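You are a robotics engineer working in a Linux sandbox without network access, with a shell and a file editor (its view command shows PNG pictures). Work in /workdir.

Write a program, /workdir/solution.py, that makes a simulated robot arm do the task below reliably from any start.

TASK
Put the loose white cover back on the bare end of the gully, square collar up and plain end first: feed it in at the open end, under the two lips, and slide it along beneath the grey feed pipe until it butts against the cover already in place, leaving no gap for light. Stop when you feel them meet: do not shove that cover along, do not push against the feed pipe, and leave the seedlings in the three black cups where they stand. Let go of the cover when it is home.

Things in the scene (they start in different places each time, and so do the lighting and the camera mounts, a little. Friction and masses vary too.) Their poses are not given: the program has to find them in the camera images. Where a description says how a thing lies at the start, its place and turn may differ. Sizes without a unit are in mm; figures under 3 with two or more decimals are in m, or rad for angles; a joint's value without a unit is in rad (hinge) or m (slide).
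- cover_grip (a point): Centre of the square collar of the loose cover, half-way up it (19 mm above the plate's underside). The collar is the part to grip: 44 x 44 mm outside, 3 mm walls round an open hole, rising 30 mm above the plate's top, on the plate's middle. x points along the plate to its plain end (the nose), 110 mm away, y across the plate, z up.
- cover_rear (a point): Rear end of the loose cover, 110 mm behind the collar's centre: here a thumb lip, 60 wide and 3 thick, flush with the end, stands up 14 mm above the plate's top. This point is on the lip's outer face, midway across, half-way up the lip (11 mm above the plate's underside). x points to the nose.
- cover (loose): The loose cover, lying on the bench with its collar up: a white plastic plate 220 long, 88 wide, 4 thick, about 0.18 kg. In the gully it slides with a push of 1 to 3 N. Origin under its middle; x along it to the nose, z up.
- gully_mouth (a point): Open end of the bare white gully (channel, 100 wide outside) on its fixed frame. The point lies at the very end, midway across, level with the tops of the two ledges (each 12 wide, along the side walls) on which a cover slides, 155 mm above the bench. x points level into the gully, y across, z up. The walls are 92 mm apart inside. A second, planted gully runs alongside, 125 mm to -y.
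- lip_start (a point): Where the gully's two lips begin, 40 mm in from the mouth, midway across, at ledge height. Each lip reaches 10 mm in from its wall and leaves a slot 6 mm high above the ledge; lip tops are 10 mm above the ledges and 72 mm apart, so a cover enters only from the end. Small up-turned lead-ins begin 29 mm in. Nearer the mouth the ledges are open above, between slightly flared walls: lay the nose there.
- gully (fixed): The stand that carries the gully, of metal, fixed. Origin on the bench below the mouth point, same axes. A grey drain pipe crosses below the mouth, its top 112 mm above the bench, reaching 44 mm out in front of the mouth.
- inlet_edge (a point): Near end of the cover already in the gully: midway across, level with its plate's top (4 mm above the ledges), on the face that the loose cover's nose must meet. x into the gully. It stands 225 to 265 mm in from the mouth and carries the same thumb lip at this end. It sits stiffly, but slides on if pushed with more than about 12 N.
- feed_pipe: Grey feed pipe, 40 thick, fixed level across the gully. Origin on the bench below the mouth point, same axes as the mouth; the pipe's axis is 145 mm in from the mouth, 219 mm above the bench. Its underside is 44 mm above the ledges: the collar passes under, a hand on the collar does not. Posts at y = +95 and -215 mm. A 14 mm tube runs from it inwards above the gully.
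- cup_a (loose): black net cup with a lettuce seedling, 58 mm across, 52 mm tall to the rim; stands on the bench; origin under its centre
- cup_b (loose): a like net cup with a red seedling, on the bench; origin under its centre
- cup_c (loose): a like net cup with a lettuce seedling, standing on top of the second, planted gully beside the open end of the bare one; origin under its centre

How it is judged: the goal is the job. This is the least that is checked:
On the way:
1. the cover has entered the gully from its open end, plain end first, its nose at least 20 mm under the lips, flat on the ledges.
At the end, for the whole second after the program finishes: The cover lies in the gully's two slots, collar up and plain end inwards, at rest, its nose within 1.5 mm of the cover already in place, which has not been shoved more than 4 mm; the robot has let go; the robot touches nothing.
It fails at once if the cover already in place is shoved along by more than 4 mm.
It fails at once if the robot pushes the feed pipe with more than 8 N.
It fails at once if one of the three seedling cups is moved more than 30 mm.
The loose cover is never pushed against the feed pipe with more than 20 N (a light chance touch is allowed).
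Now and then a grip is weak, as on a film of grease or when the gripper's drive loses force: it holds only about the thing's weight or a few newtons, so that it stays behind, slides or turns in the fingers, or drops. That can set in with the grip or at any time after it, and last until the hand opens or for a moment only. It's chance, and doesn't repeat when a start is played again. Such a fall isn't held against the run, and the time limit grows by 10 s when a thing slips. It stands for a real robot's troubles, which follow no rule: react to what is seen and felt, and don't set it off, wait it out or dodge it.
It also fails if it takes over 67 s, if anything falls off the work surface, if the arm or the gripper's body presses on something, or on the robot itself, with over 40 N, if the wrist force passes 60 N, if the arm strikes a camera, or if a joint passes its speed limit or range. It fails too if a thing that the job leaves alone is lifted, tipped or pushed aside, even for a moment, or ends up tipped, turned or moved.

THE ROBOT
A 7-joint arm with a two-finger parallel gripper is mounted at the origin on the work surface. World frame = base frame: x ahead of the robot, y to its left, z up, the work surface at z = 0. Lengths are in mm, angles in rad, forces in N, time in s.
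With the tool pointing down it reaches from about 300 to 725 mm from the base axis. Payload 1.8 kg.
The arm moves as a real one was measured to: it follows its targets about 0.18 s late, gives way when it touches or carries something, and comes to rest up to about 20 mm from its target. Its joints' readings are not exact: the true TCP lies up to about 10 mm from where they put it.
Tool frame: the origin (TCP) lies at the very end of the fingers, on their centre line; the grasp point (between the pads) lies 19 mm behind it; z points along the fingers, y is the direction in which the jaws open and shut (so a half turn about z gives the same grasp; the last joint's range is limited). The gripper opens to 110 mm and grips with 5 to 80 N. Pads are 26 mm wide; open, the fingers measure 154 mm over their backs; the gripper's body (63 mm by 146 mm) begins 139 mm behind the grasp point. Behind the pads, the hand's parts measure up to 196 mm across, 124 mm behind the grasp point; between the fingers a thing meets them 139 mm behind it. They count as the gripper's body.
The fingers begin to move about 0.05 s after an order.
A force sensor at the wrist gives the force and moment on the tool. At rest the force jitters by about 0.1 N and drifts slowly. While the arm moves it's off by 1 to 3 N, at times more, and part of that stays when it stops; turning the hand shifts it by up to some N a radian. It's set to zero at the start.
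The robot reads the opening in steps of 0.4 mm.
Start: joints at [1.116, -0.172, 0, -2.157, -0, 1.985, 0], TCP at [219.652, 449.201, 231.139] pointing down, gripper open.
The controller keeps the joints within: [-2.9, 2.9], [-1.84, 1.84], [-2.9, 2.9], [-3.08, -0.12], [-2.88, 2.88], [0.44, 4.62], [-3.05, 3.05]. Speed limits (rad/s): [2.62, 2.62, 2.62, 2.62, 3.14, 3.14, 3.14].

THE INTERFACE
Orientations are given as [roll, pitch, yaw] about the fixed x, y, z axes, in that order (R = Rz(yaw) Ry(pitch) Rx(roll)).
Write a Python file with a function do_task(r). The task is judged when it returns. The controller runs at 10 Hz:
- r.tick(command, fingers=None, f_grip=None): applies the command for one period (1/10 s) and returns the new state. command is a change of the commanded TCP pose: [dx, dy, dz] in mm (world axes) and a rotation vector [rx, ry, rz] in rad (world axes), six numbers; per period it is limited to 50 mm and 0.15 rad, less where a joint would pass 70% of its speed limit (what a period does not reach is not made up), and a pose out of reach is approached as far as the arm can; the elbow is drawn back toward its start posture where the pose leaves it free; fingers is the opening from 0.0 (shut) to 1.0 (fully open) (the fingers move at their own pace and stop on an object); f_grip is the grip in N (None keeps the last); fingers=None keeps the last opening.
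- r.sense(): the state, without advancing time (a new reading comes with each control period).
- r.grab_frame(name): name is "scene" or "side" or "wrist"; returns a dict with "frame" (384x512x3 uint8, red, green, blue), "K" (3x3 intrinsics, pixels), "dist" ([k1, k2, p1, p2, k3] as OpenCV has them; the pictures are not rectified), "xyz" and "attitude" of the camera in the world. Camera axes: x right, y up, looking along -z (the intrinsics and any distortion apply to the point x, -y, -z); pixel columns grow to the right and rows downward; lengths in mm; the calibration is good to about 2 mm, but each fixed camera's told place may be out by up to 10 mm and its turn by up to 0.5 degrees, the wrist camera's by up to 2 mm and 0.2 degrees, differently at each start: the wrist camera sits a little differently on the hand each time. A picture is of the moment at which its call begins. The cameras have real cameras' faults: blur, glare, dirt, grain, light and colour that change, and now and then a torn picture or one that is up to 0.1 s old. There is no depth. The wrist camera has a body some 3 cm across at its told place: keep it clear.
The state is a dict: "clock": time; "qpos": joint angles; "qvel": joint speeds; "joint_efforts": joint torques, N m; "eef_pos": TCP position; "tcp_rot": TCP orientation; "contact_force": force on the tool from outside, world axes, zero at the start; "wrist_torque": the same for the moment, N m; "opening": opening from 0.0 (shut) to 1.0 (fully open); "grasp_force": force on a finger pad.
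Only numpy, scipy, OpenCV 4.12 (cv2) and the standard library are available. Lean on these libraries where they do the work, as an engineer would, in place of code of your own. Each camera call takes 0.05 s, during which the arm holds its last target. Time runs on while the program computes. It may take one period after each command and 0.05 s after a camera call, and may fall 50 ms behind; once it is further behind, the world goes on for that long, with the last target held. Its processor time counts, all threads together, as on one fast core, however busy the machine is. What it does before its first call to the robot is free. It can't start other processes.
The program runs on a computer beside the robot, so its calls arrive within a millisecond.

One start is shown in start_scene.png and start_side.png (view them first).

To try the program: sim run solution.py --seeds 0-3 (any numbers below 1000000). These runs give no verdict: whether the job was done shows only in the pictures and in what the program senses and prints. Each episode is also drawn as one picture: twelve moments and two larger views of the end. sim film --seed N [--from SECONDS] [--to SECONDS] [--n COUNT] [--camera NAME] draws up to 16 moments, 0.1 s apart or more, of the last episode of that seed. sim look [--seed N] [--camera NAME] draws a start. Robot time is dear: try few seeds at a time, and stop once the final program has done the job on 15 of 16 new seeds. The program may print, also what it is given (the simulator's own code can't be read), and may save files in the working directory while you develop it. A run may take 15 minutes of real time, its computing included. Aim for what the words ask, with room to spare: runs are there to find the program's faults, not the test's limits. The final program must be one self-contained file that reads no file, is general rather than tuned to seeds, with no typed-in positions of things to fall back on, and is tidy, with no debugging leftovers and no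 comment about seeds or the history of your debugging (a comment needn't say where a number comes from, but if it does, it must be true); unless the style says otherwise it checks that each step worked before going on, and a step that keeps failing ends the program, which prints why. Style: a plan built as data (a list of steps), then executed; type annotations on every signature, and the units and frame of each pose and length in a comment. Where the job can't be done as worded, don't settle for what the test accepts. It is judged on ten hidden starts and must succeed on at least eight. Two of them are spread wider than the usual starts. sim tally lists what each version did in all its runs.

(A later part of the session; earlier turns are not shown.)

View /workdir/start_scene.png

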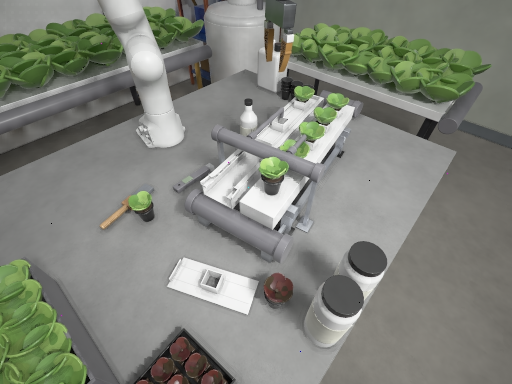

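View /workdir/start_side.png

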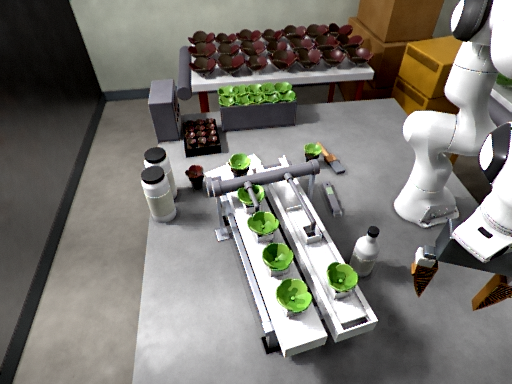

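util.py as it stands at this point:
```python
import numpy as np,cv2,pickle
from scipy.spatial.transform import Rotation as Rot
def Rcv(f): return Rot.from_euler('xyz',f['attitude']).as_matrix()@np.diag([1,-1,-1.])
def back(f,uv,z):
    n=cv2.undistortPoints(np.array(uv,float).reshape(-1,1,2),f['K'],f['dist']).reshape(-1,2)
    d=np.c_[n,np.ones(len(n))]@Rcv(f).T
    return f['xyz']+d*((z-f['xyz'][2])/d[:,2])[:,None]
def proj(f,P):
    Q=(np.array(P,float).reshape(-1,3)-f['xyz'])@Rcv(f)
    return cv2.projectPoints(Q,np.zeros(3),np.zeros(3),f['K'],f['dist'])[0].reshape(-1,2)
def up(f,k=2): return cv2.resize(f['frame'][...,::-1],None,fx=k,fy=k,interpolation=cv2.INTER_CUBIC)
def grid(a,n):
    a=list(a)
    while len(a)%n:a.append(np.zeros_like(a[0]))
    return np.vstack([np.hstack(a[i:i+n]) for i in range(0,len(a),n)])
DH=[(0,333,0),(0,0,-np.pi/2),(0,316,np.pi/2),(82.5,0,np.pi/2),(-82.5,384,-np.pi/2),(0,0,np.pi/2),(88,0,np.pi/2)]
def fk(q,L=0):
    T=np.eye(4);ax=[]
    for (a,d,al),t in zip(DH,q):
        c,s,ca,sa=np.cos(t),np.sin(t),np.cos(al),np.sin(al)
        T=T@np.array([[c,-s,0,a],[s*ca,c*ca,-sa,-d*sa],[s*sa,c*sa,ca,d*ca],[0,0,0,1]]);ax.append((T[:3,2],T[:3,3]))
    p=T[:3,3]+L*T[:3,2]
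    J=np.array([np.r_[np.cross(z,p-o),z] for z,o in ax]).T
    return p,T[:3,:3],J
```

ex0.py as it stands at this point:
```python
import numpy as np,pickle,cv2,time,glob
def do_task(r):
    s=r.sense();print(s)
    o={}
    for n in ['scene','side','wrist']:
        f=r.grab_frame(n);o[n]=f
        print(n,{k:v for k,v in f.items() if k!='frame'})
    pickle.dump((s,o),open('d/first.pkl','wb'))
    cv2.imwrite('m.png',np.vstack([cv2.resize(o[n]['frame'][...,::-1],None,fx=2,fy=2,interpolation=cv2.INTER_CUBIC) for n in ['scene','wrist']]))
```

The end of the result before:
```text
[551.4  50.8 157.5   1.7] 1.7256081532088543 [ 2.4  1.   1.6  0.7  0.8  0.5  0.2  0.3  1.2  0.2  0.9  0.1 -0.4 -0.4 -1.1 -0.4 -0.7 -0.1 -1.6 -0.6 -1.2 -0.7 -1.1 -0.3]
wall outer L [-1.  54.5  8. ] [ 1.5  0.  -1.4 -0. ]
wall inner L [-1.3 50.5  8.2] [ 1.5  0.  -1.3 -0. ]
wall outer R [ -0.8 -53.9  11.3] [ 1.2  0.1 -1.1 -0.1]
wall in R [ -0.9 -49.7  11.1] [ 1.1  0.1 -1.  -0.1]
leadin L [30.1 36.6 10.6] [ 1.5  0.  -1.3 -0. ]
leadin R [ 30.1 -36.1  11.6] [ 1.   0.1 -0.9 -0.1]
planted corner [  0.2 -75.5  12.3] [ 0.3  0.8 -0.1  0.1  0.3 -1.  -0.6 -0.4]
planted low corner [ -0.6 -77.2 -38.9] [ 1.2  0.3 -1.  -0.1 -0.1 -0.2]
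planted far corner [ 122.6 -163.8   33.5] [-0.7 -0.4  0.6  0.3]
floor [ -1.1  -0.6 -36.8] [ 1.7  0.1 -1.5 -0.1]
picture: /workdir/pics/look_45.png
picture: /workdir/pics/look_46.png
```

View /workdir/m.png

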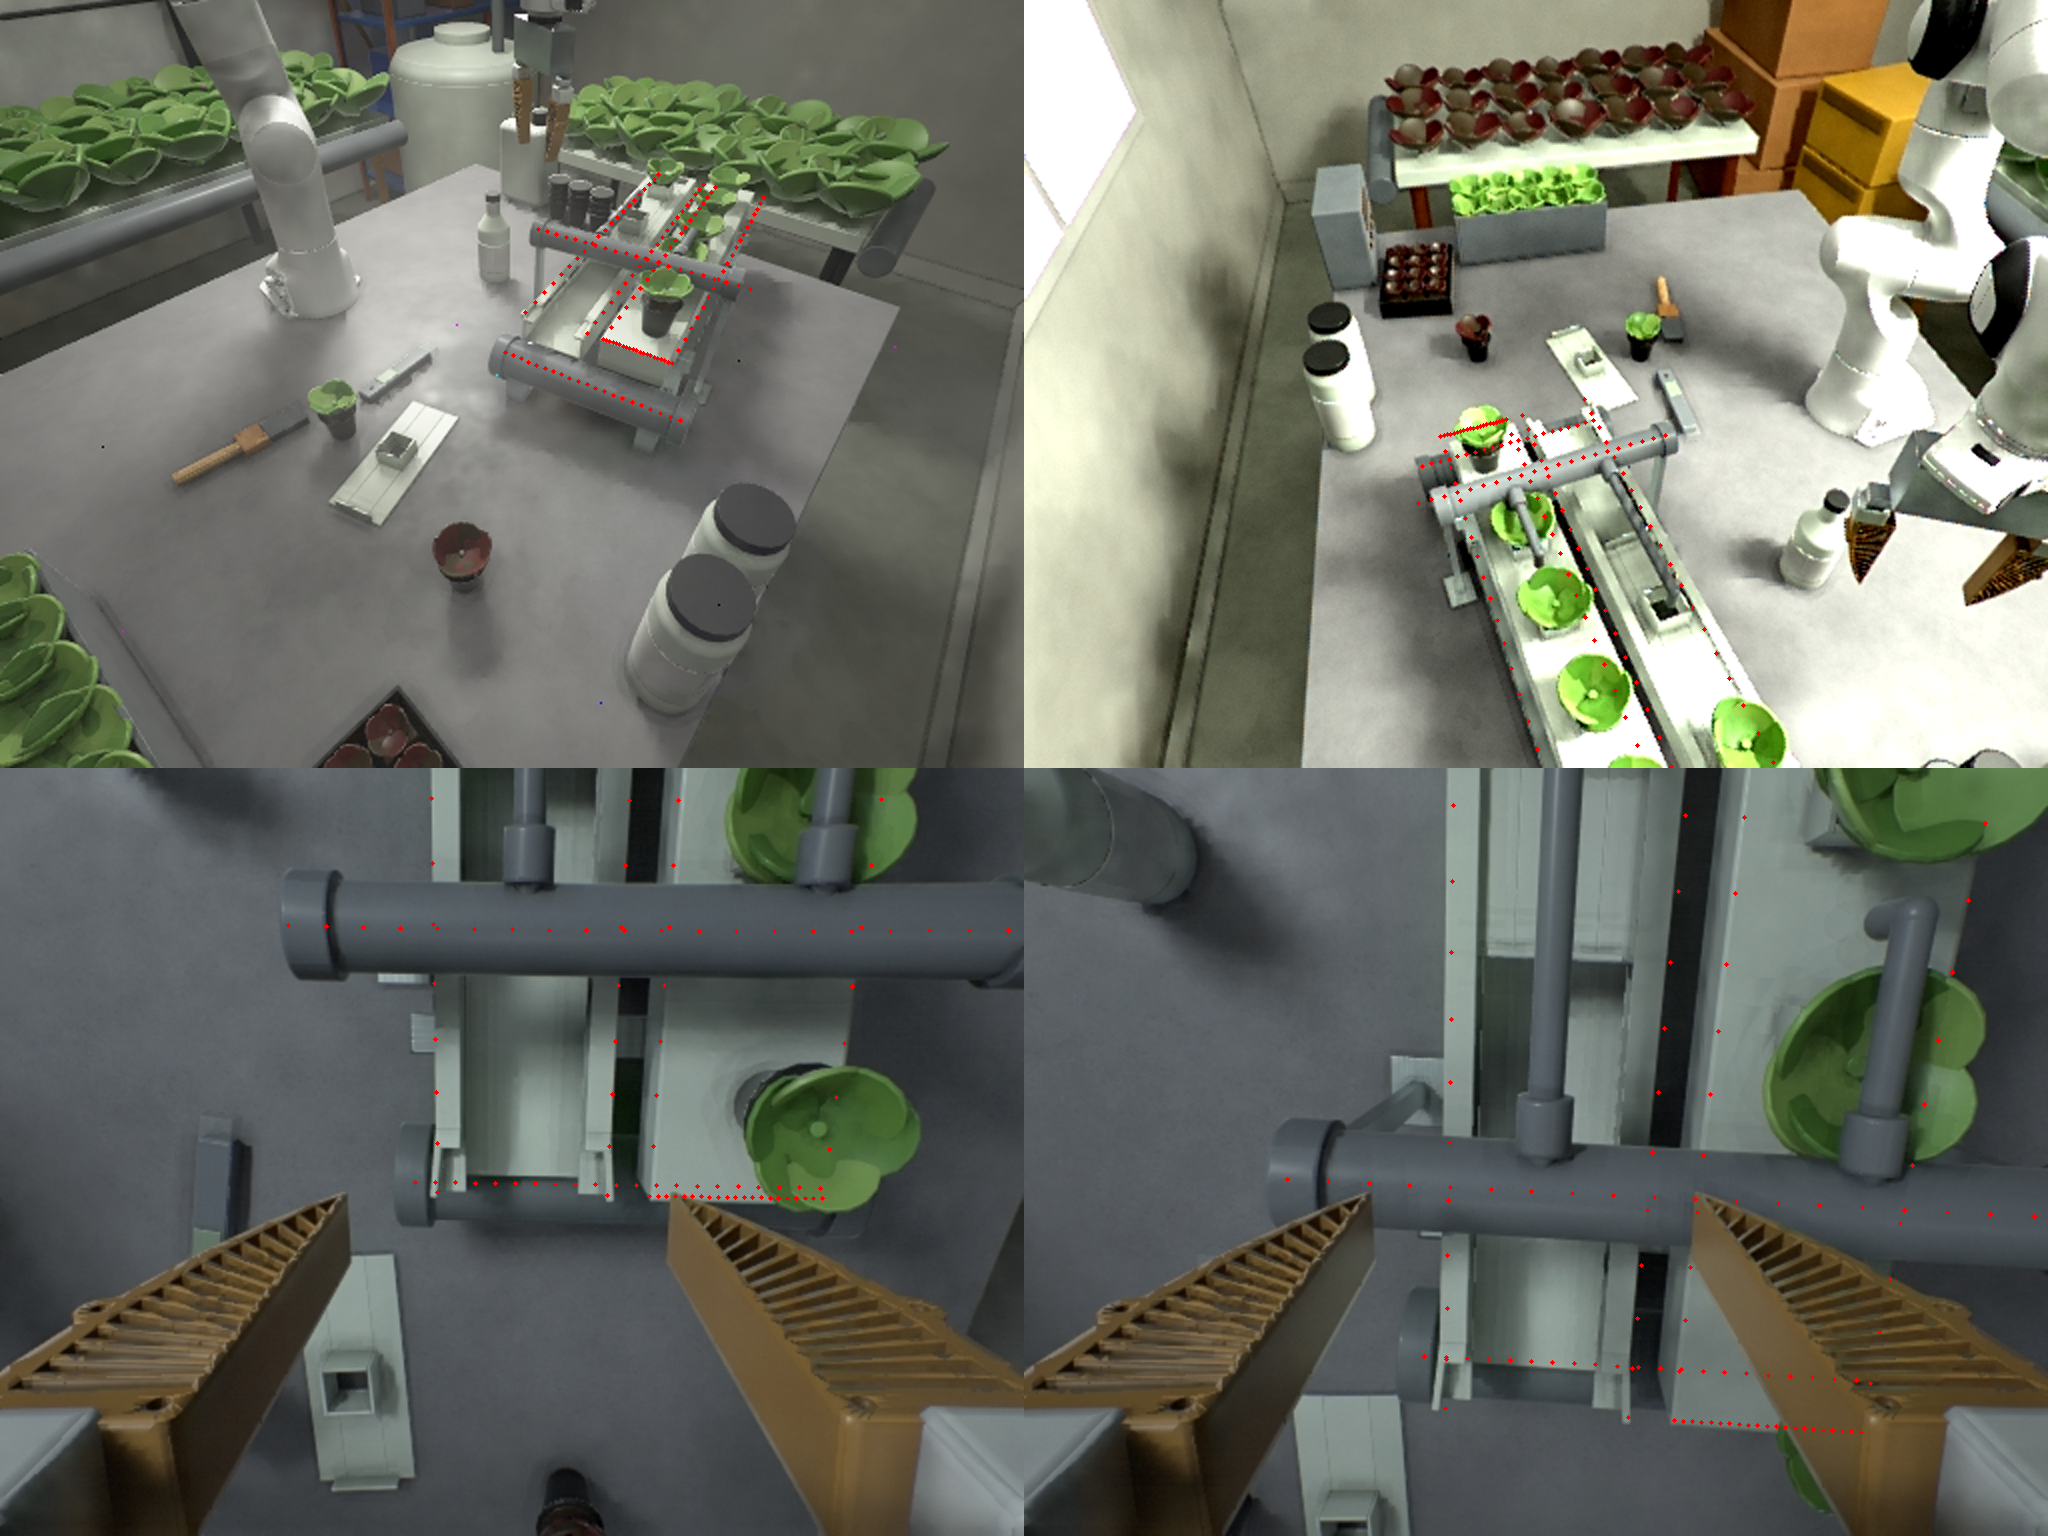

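```bash
cd /workdir; python3 -c "
from util import *
cv2.imwrite('m.png',grid([cv2.imread(f'pics/look_{i}.png') for i in range(7,47,2)],4))"
```

View /workdir/m.png

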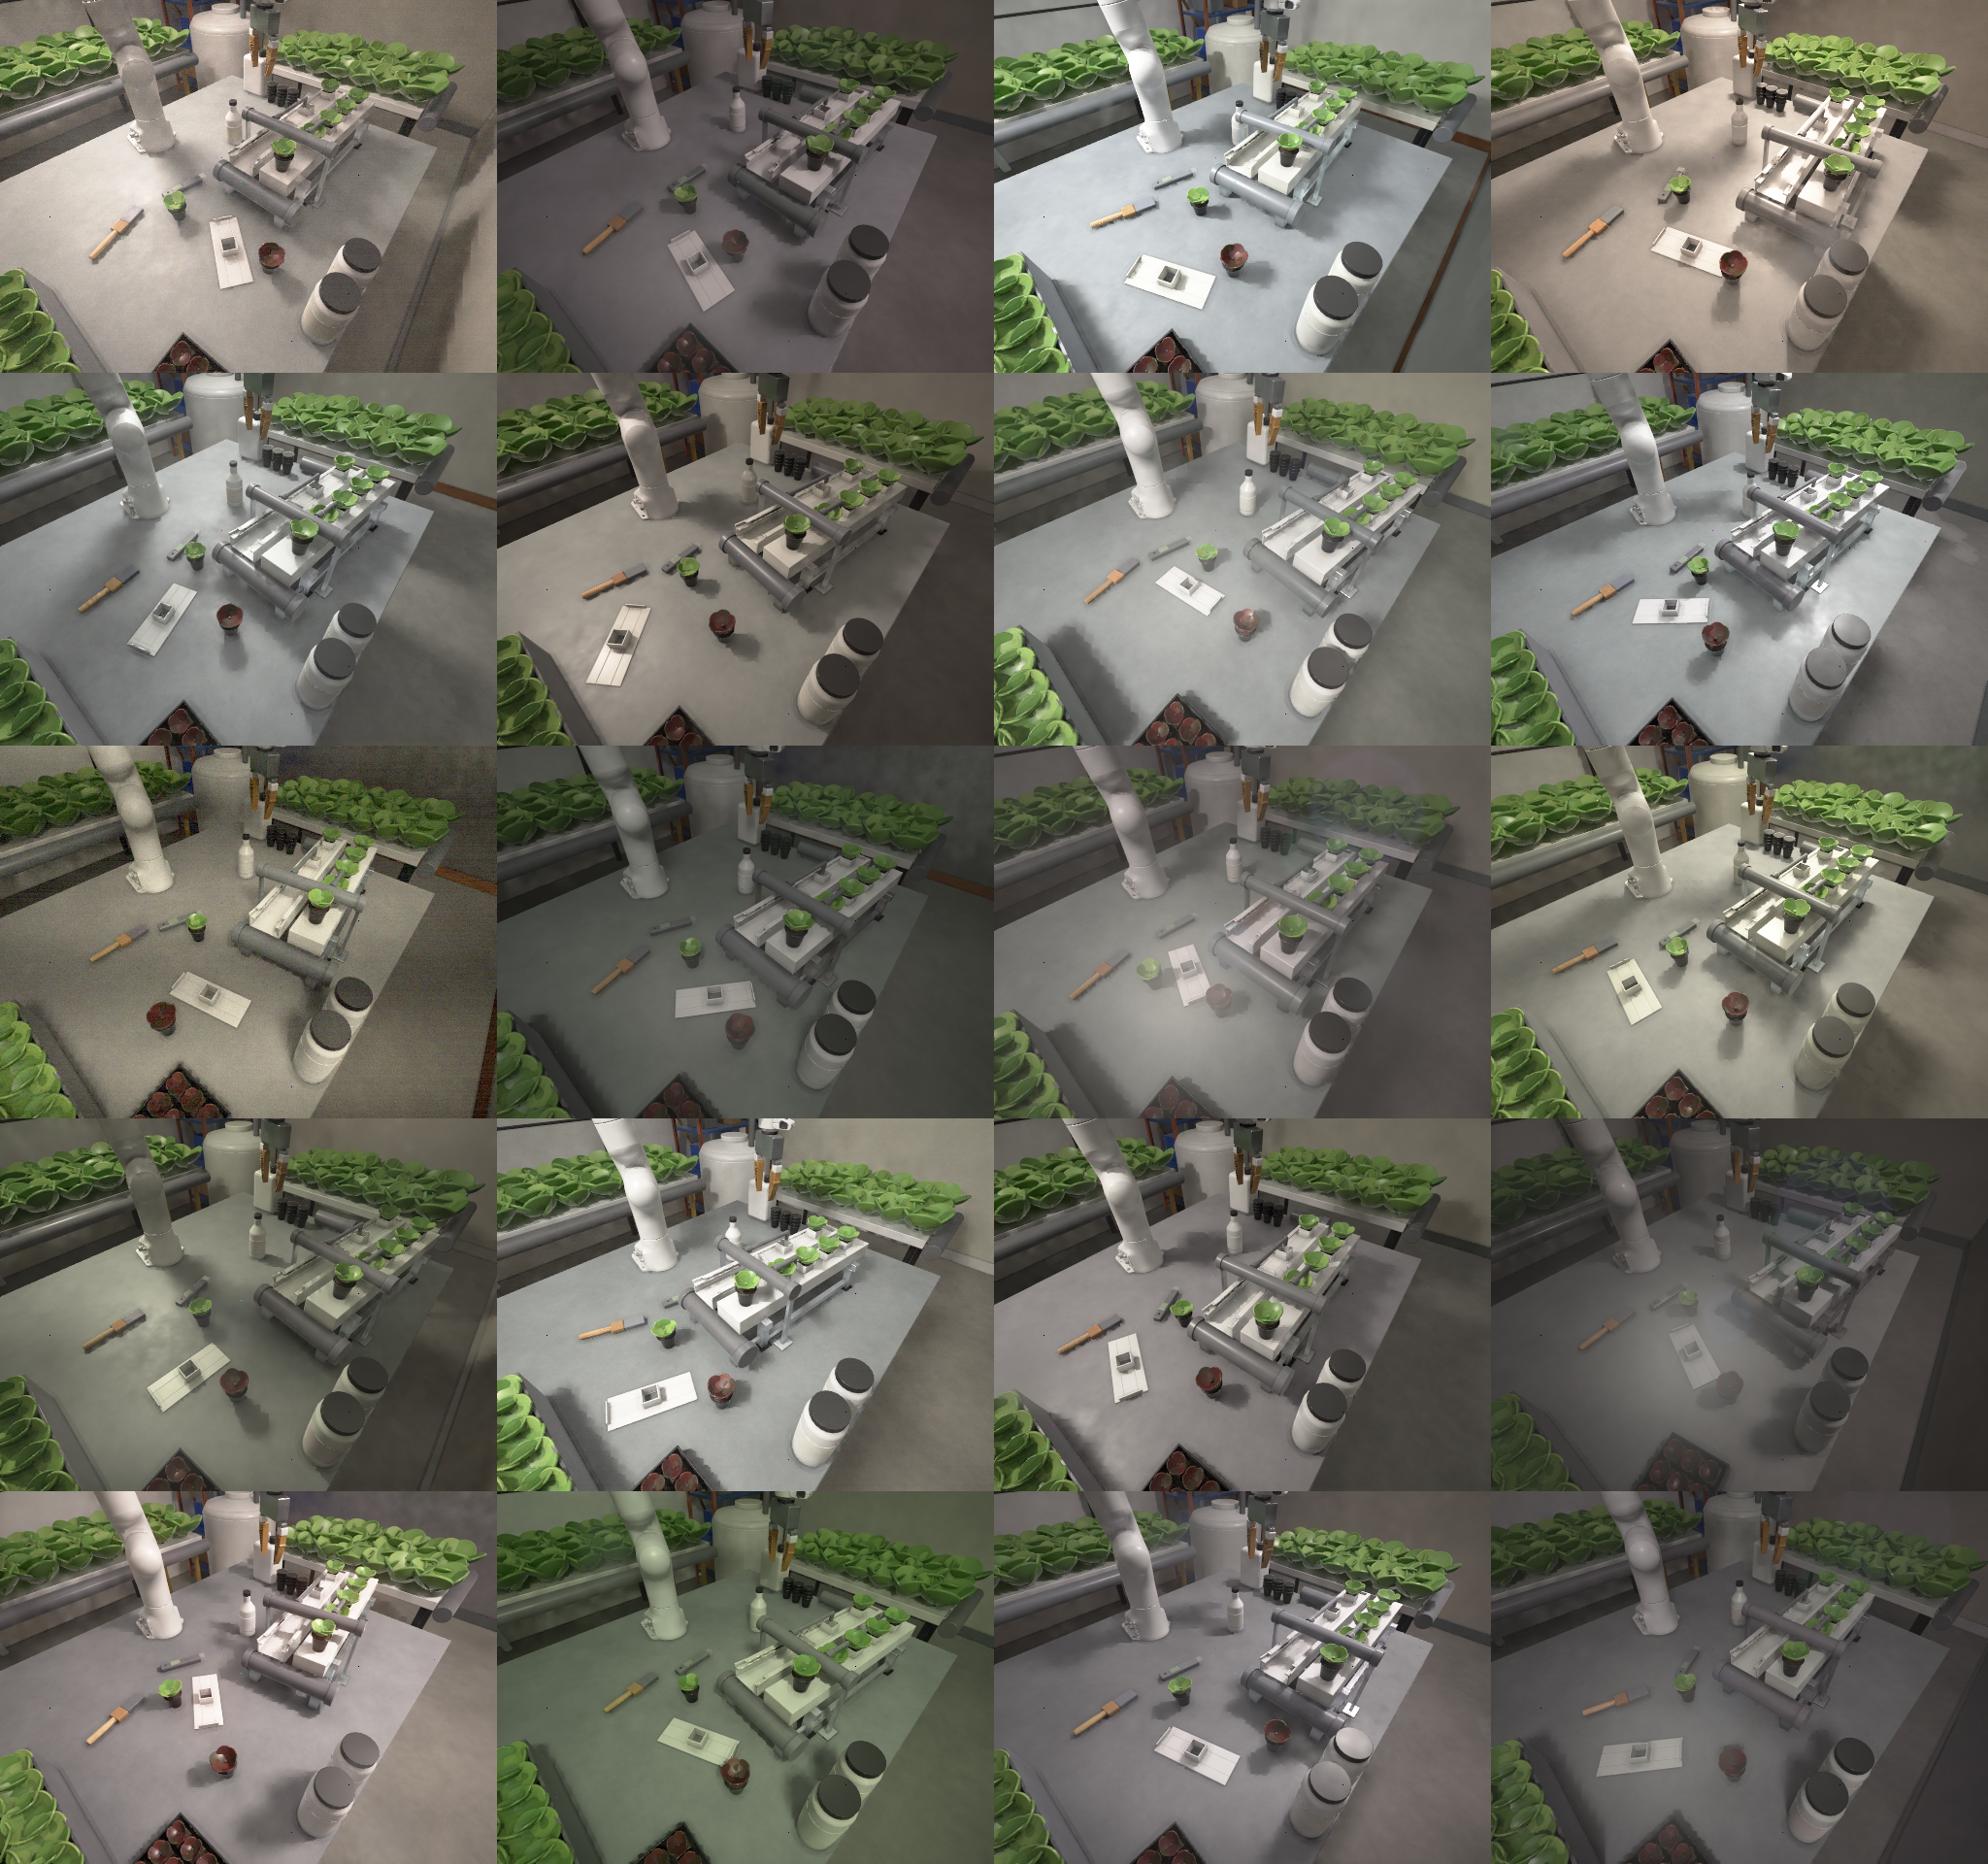

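```bash
cd /workdir; cat > p1.py <<'E'
"""Put the loose cover back into the gully and slide it home.

The fixed cameras give rough places; the wrist camera gives exact ones, by fitting
the parts' edges. The cover is carried by its collar and fed under the lips. The hand
lets go well short of the feed pipe and pushes the cover's rear end until it feels the
two covers meet.

Lengths are in mm, angles in rad, forces in N, times in s. Frames:
  world  the robot's base, as the joint readings have it; the bench is z = 0
  tool   origin at the TCP, z along the fingers, y along the jaws, camera on the +x side
  gully  origin at the mouth at ledge height, x into the gully, z up
  cover  origin under the plate's middle, x to the nose, z up
"""
from __future__ import annotations

import itertools
from typing import Any, Callable, NamedTuple, Sequence

import cv2
import numpy as np
from scipy.ndimage import gaussian_filter1d
from scipy.spatial.transform import Rotation

Array = np.ndarray
Pose = np.ndarray  # 4x4 transform from a thing's frame to its parent's, translation in mm

cv2.setNumThreads(1)

# Sizes of the parts, mm.
LEDGE_HEIGHT = 155.0  # world z of the gully frame
HALF_LENGTH = 110.0  # cover x of the nose
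INLET_RANGE = (225.0, 265.0)  # gully x between which the cover in place begins
FULL_OPENING = 110.0  # between the open pads


# ---------------------------------------------------------------- geometry

def pose(x: float = 0, y: float = 0, z: float = 0,
         roll: float = 0, pitch: float = 0, yaw: float = 0) -> Pose:
    """Pose from a place (mm) and fixed-axis angles (rad), both in the parent frame."""
    result = np.eye(4)
    result[:3, :3] = Rotation.from_euler("xyz", [roll, pitch, yaw]).as_matrix()
    result[:3, 3] = x, y, z
    return result


def parts(a: Pose) -> Array:
    """The inverse of pose(): x, y, z (mm), roll, pitch, yaw (rad) in the parent frame."""
    return np.r_[a[:3, 3], Rotation.from_matrix(a[:3, :3]).as_euler("xyz")]


def relative(a: Pose, b: Pose) -> Pose:
    """Pose b in the frame of pose a."""
    return np.linalg.solve(a, b)


def transform(a: Pose, points: Array) -> Array:
    """Points (mm) taken from the frame of a to its parent frame."""
    return points @ a[:3, :3].T + a[:3, 3]


def difference(a: Pose, b: Pose) -> Array:
    """Shift (mm) and rotation vector (rad), in the parent's axes, that take b to a."""
    return np.r_[a[:3, 3] - b[:3, 3], Rotation.from_matrix(a[:3, :3] @ b[:3, :3].T).as_rotvec()]


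def moved(a: Pose, step: Array) -> Pose:
    """Pose a after a shift (mm) and a rotation vector (rad) in the parent's axes."""
    result = a.copy()
    result[:3, 3] += step[:3]
    result[:3, :3] = Rotation.from_rotvec(step[3:]).as_matrix() @ a[:3, :3]
    return result


def box(x: Sequence[float], y: Sequence[float], z: Sequence[float]) -> Array:
    """Corners of a box from its limits (mm) along each axis of some frame."""
    return np.array(list(itertools.product(x, y, z)), float)


# ---------------------------------------------------------------- models of the parts

def edge(start: Sequence[float], end: Sequence[float], bright: Sequence[float],
         spacing: float = 3.0) -> Array:
    """Samples of a straight edge (mm, part frame): point, direction, way to its bright side."""
    along = np.subtract(end, start, dtype=float)
    length = np.linalg.norm(along)
    points = np.linspace(start, end, max(2, round(length / spacing) + 1))
    return np.array([(point, along / length, bright) for point in points])


def both_sides(*models: Array) -> Array:
    """The models together with their mirror images in the part's y = 0 plane."""
    one_side = np.concatenate(models)
    return np.concatenate([one_side, one_side * [1, -1, 1]])


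def contrasts(start: Sequence[float], end: Sequence[float], to_dark: Sequence[float],
              count: int) -> Array:
    """Pairs of a bright point on a line and a darker point beside it (mm, part frame)."""
    points = np.linspace(start, end, count)
    return np.stack([points, points + to_dark], axis=1)


# Cover frame, mm.
COVER_PATTERN = both_sides(
    contrasts((-100, 37, 4), (100, 37, 4), (0, 15, 0), 10),
    contrasts((100, 8, 4), (100, 36, 4), (22, 0, 0), 3),
    contrasts((-100, 8, 4), (-100, 36, 4), (-22, 0, 0), 3),
    contrasts((70, 5, 4), (70, 5, 4), (-70, 0, 24), 2),
    contrasts((-70, 5, 4), (-70, 5, 4), (70, 0, 24), 2))
COVER_END_EDGES = np.concatenate([
    edge((110, -28, 4), (110, 28, 4), (-1, 0, 0)),  # middle of the nose
    edge((-110, -28, 18), (-110, 28, 18), (1, 0, 0))])  # top of the thumb lip
COVER_SYMMETRIC_EDGES = both_sides(
    edge((-107, 44, 4), (107, 44, 4), (0, -1, 0)),
    edge((110, 34, 4), (110, 42, 4), (-1, 0, 0), 2),
    edge((-110, 34, 4), (-110, 42, 4), (1, 0, 0), 2),
    edge((-16, 19, 34), (16, 19, 34), (0, 1, 0)),  # inner rim of the collar
    edge((19, 2, 34), (19, 16, 34), (1, 0, 0)),
    edge((-19, 2, 34), (-19, 16, 34), (-1, 0, 0)))
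COVER_EDGES = np.concatenate([COVER_SYMMETRIC_EDGES, COVER_END_EDGES])
COVER_PLATE = box((-110, 110), (-44, 44), (0, 4))

# Gully frame, mm.
GULLY_PATTERN = np.concatenate([
    contrasts((15, 43, 10), (110, 43, 10), (0, 18, 0), 6),  # outer lip against the bench
    contrasts((260, 43, 10), (480, 43, 10), (0, 18, 0), 6),
    contrasts((15, -43, 10), (110, -43, 10), (0, -22, 0), 6),  # gap between the gullies
    contrasts((260, -43, 10), (480, -43, 10), (0, -22, 0), 6),
    contrasts((10, -83, 10), (110, -83, 10), (0, 18, 0), 6),
    contrasts((10, -167, 10), (110, -167, 10), (0, -18, 0), 4),  # planted gully, side and end
    contrasts((260, -167, 10), (480, -167, 10), (0, -18, 0), 4),
    contrasts((8, -83, 10), (8, -167, 10), (-18, 0, 0), 8),
    contrasts((12, -25, -37), (12, 25, -37), (-30, 0, -25), 6),  # floor against the drain
    both_sides(contrasts((95, 40, 10), (95, 46, 10), (50, 0, 54), 3))])  # lips against the pipe
GULLY_EDGES = np.concatenate([
    both_sides(
        edge((42, 50, 10), (330, 50, 10), (0, -1, 0), 4),  # lip, outer and inner side
        edge((32, 36, 10), (220, 36, 10), (0, 1, 0), 6),
        edge((2, 53.8, 10), (28, 51.2, 10), (0, -1, 0), 2),  # flared wall, outer and inner side
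        edge((2, 49.8, 10), (26, 47.4, 10), (0, 1, 0), 2),
        edge((0, 36, 0), (0, 44, 0), (1, 0, 0), 2)),  # end of the ledge
    edge((0, -28, -37), (0, 28, -37), (1, 0, 0), 4),  # end of the floor
    edge((0, -80, 10), (0, -170, 10), (1, 0, 0), 4)])  # end of the planted gully
FEED_PIPE = np.array([(145 + 21 * np.cos(a), y, 64 + 21 * np.sin(a))
                      for a in np.arange(12) * np.pi / 6 for y in (-110, 110)])

# Tool frame, mm: the +y finger with its pad at y = 0.
FINGER = np.concatenate([box((-14, 14), (-1, 3), (1,)), box((-15, 15), (-1, 42), (-115,))])


# ---------------------------------------------------------------- vision

class View:
    """One picture with its calibration, and a mask of what is hidden in it."""

    def __init__(self, shot: dict[str, Any]) -> None:
        self.rgb = shot["frame"]
        self.intrinsics, self.distortion = shot["K"], shot["dist"]
        self.camera = pose(*shot["xyz"], *shot["attitude"]) @ pose(roll=np.pi)  # world, OpenCV axes
        self.grey = cv2.cvtColor(self.rgb, cv2.COLOR_RGB2GRAY).astype(np.float32)
        self.clear = np.pad(np.ones_like(self.grey)[3:-3, 3:-3], 3)

    def project(self, points: Array) -> Array:
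        """Pixels of points (mm, world); points far outside the picture stay outside it."""
        local = (points - self.camera[:3, 3]) @ self.camera[:3, :3]
        depth = np.maximum(local[..., 2], 1.0)
        x, y = np.clip(local[..., 0] / depth, -1.1, 1.1), np.clip(local[..., 1] / depth, -0.9, 0.9)
        k1, k2, p1, p2, k3 = self.distortion
        r2 = x * x + y * y
        scale = 1 + r2 * (k1 + r2 * (k2 + r2 * k3)) + 2 * (p1 * y + p2 * x)
        bent = np.stack([x * scale + p2 * r2, y * scale + p1 * r2], axis=-1)
        return bent * np.diag(self.intrinsics)[:2] + self.intrinsics[:2, 2]

    def hide(self, corners: Array) -> None:
        """Mask whatever lies behind the convex body with these corners (mm, world)."""
        hull = cv2.convexHull(np.round(self.project(corners)).astype(np.int32))
        cv2.fillConvexPoly(self.clear, hull, 0)
        cv2.polylines(self.clear, [hull], True, 0, 3)


def sample(image: Array, pixels: Array) -> Array:
    """An image's values at a two-dimensional array of pixels; zero outside the image."""
    return cv2.remap(image, pixels.astype(np.float32), None, cv2.INTER_LINEAR)


class Match(NamedTuple):
    pose: Pose  # world, mm
    score: float  # share of the model that the picture bears out, at most 1


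def search(views: Sequence[View], pattern: Array, centre: Sequence[float],
           reach: Sequence[float], yaws: Array, cell: float) -> Match:
    """Best level pose of a bright/dark pattern on a grid.

    centre is x, y, z and reach is the half-size in x, y (mm, world); cell is in mm.
    """
    margin = int(np.linalg.norm(pattern[..., :2], axis=-1).max() / cell) + 2
    xs, ys = (c + cell * np.arange(-int(r / cell) - margin, int(r / cell) + margin + 1)
              for c, r in zip(centre, reach))
    nx, ny = len(xs) - 2 * margin, len(ys) - 2 * margin
    plane = np.stack(np.meshgrid(xs, ys, [centre[2]], indexing="ij"), axis=-1)[:, :, 0]
    full_contrast = 12  # per cent of brightness
    layers = {}
    for z in np.unique(pattern[..., 2]):
        flat = np.array([sample(cv2.GaussianBlur(view.grey, (0, 0), 0.8), view.project(plane + [0, 0, z]))
                         for view in views])
        seen = np.array([sample(view.clear, view.project(plane + [0, 0, z])) > 0.99 for view in views])
        layers[z] = np.array([100 * np.log(flat + 5), seen]).astype(np.int16)
    best = Match(np.eye(4), -1.0)
    for yaw in yaws:
        offsets = np.round(transform(pose(yaw=yaw), pattern)[..., :2] / cell).astype(int) + margin
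        votes = np.zeros((len(views), nx, ny), np.int16)
        for pair, heights in zip(offsets.tolist(), pattern[..., 2].tolist()):
            bright, dark = (layers[z][..., i:i + nx, j:j + ny] for (i, j), z in zip(pair, heights))
            step = np.maximum(np.minimum(bright[0] - dark[0], full_contrast), -full_contrast)
            votes += step * (bright[1] & dark[1])
        _, most, _, (j, i) = cv2.minMaxLoc(votes.sum(axis=0, dtype=np.int16))
        score = most / (full_contrast * len(pattern) * len(views))
        if score > best.score:
            best = Match(pose(xs[i + margin], ys[j + margin], centre[2], yaw=yaw), score)
    return best


def find_edges(view: View, model: Array, at: Pose, window: float) -> tuple[Array, Array, Array, Array]:
    """Look up to `window` pixels either side of each edge sample of a model at a world pose.

    Returns the normals in the picture, the offsets along them to the edge (pixels),
    a weight from 0 to 1 for each find, and which samples are in sight.
    """
    points = transform(at, model[:, 0])
    pixels = view.project(points)
    along, bright = (view.project(points + model[:, k] @ at[:3, :3].T) - pixels for k in (1, 2))
    along /= np.linalg.norm(along, axis=1, keepdims=True) + 1e-9
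    normals = along[:, ::-1] * [1, -1]
    normals *= np.sign(np.sum(normals * bright, axis=1, keepdims=True))
    steps = np.arange(-window - 1.5, window + 1.6, 0.5)
    line = pixels[:, None] + steps[:, None] * normals[:, None]
    profile = sum(sample(view.grey, line + k * along[:, None]) for k in (-1, 0, 1)) / 3
    slope = gaussian_filter1d(profile, 1.2, order=1, axis=1, mode="nearest")
    slope /= profile.mean(axis=1, keepdims=True) + 10
    clear = sample(view.clear, line) > 0.99
    before, here, after = slope[:, 2:-4], slope[:, 3:-3], slope[:, 4:-2]
    peaks = here * ((here > before) & (here >= after) & clear[:, 3:-3])
    pick = np.arange(len(model)), np.argmax(peaks / (1 + (steps[3:-3] / window) ** 2), axis=1)
    bend = np.minimum(before[pick] - 2 * here[pick] + after[pick], -1e-9)
    offsets = steps[3:-3][pick[1]] + np.clip(0.25 * (before[pick] - after[pick]) / bend, -0.5, 0.5)
    in_sight = clear[:, len(steps) // 2]
    return normals, offsets, np.clip((peaks[pick] - 0.005) / 0.03, 0, 1) * in_sight, in_sight


def support(view: View, model: Array, at: Pose) -> float:
    """Share of a model's edge samples in sight that lie on an edge, at a world pose."""
    _, offsets, weights, in_sight = find_edges(view, model, at, 2.0)
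    return float(np.sum((np.abs(offsets) < 0.9) & (weights > 0.2)) / max(in_sight.sum(), 20))


def fit(view: View, model: Array, guess: Pose, spread: Sequence[float], window: float = 6.0) -> Match:
    """Fit a model's edges to a picture, robustly, starting from a guess (world).

    spread is how far the guess may be out along (mm) and about (rad) the part's own
    axes; window is how far its edges may be out in the picture (pixels).
    """
    prior = 1 / np.square(spread)
    nudges = np.diag([0.1] * 3 + [0.001] * 3)
    nudged = np.array([transform(pose(*nudge), model[:, 0]) for nudge in nudges])
    change = np.zeros(6)
    for width in np.round(np.geomspace(window, 1.0, 8) * 2).clip(4) / 2:
        at = guess @ pose(*change)
        normals, offsets, weights, _ = find_edges(view, model, at, width)
        motion = view.project(transform(at, nudged)) - view.project(transform(at, model[:, 0]))
        jacobian = np.sum(motion * normals, axis=-1).T / np.diag(nudges)
        step = np.zeros(6)
        for scale in width * np.array([1.0, 0.5, 0.3, 0.25]):
            trust = weights / (1 + ((offsets - jacobian @ step) / scale) ** 2) ** 2
            weighted = jacobian.T * trust
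            step = np.linalg.solve(weighted @ jacobian + np.diag(prior), weighted @ offsets - prior * change)
        change += step
    at = guess @ pose(*change)
    return Match(at, support(view, model, at))
E
cat > tv.py <<'E'
from p1 import *
import util,pickle,time
np.set_printoptions(precision=3,suppress=True,linewidth=200)
def draw(v,items,k=2):
    im=cv2.resize(v.rgb[...,::-1],None,fx=k,fy=k,interpolation=cv2.INTER_CUBIC)
    for m,T in items:
        for u in v.project(transform(T,m[:,0])):cv2.circle(im,tuple(np.int32(np.round((u+.5)*k-.5))),1,(0,0,255),-1)
    return im
if __name__=='__main__':
  s,o=pickle.load(open('d/first.pkl','rb'))
  ims=[]
  for i in range(7,47,2):
    v=View(dict(o['scene'],frame=cv2.imread(f'pics/look_{i}.png')[...,::-1].copy()))
    t=time.process_time()
    g=search([v],GULLY_PATTERN,(520,0,155),(250,400),np.arange(0,6.28,.05),7)
    t1=time.process_time()
    c=search([v],COVER_PATTERN,(480,-100,0),(300,480),np.arange(0,3.14,.07),5)
    print(parts(g.pose)[[0,1,5]],round(g.score,2),parts(c.pose)[[0,1,5]],round(c.score,2),t1-t,time.process_time()-t1)
    ims.append(draw(v,[(GULLY_PATTERN,g.pose),(COVER_PATTERN,c.pose)],1))
  cv2.imwrite('m.png',util.grid(ims,4))
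  log,fr=pickle.load(open('d/ex1.pkl','rb'))
  for s,f in fr[1:6]:
    v=View(f);g=pose(552,50,155,yaw=1.73);v.hide(transform(g,FEED_PIPE));t=time.process_time()
    m=fit(v,GULLY_EDGES,g,[10,10,6,.01,.01,.05],8);print(parts(m.pose),m.score,time.process_time()-t)
  for s,f in fr[6:]:
    v=View(f);c=search([v],COVER_PATTERN,(440,-190,0),(60,60),np.arange(0,3.14,.05),4)
    m=fit(v,COVER_SYMMETRIC_EDGES,c.pose,[10,10,6,.01,.01,.05],8);print(c.score,parts(m.pose),m.score,support(v,COVER_END_EDGES,m.pose),support(v,COVER_END_EDGES,m.pose@pose(yaw=np.pi)))
E
python3 tv.py
```

View /workdir/m.png

```text
[485.    -7.     1.55] 0.82 [ 595.   -190.      2.52] 1.0 0.24429850200000014 0.12611079199999997
[548.   14.    1.5] 0.85 [ 570.   -280.      2.87] 1.0 0.24716928999999999 0.12585439900000006
[506.   -42.     1.65] 0.84 [ 560.   -345.      0.35] 0.96 0.243519563 0.11756573699999984
[646.  -35.    1.7] 0.85 [ 535.   -245.      0.35] 0.94 0.24318710199999982 0.12146308099999992
[520.  -42.    1.5] 0.87 [ 440.   -295.      1.82] 1.0 0.24562311700000006 0.12340336400000007
[506.   -7.    1.4] 0.83 [ 425.   -420.      2.24] 0.9 0.25188856400000015 0.12254250699999991
[597.   28.    1.4] 0.79 [ 425.   -175.      0.07] 1.0 0.251137135 0.12818458499999963
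[527.   -42.     1.45] 0.81 [ 460.  -250.     0.7] 0.96 0.244794921 0.12598913600000028
[583.  -21.    1.7] 0.92 [ 555.   -235.      0.21] 1.0 0.24368344099999995 0.12238369700000007
[569.   -70.     1.45] 0.89 [ 575.   -220.      0.84] 1.0 0.23825696800000085 0.1229699799999997
[569.   -98.     1.45] 0.79 [ 460.   -195.      2.66] 0.94 0.238619205 0.12056884399999923
[534.  -84.    1.5] 0.83 [ 390.   -335.      2.87] 0.98 0.23338071399999993 0.11823081999999996
[611.   56.    1.4] 0.9 [ 525.   -280.      1.47] 1.0 0.23240092400000023 0.12316140899999972
[ 443.  -126.     1.4] 0.82 [ 515.   -380.      1.05] 1.0 0.2378509339999999 0.11949396300000004
[ 562.  -175.     1.6] 0.81 [ 375.   -360.      2.73] 1.0 0.16379074199999977 0.07822606299999979
[576.   14.    1.5] 0.69 [ 510.  -210.     2.8] 0.92 0.16013851800000012 0.07911082499999988
[555.    63.     1.75] 0.88 [ 430.   -120.      2.38] 1.0 0.15715683300000016 0.08078077700000019
[569.   -70.     1.35] 0.95 [ 530.   -245.      0.28] 1.0 0.15173577000000016 0.07813692099999958
[618.     7.     1.55] 0.88 [ 560.   -270.      0.21] 1.0 0.1570266880000002 0.07725263800000004
[541.  -28.    1.6] 0.82 [ 465.   -365.      0.77] 1.0 0.16122712300000064 0.07737857099999967
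[550.766  49.254 160.1    -0.001   0.004   1.721] 0.910377358490566 0.010410191000000069
[547.822  50.971 160.769  -0.006   0.002   1.723] 0.9407114624505929 0.010065370000000406
[550.921  49.874 159.281  -0.      0.006   1.723] 0.9111111111111111 0.00959663499999941
[550.183  51.058 159.571  -0.002   0.007   1.724] 0.8791208791208791 0.009603226000000298
[552.057  50.231 158.064  -0.001   0.011   1.73 ] 0.9649122807017544 0.009904773999999783
1.0 [ 445.829 -195.921    5.466   -0.003    0.014    1.796] 0.9952830188679245 1.0 0.1
1.0 [ 445.91  -193.093    5.295   -0.005    0.018    1.799] 1.0 1.0 0.0
1.0 [ 446.876 -192.452    5.282   -0.002    0.013    1.797] 0.9339622641509434 1.0 0.0
```

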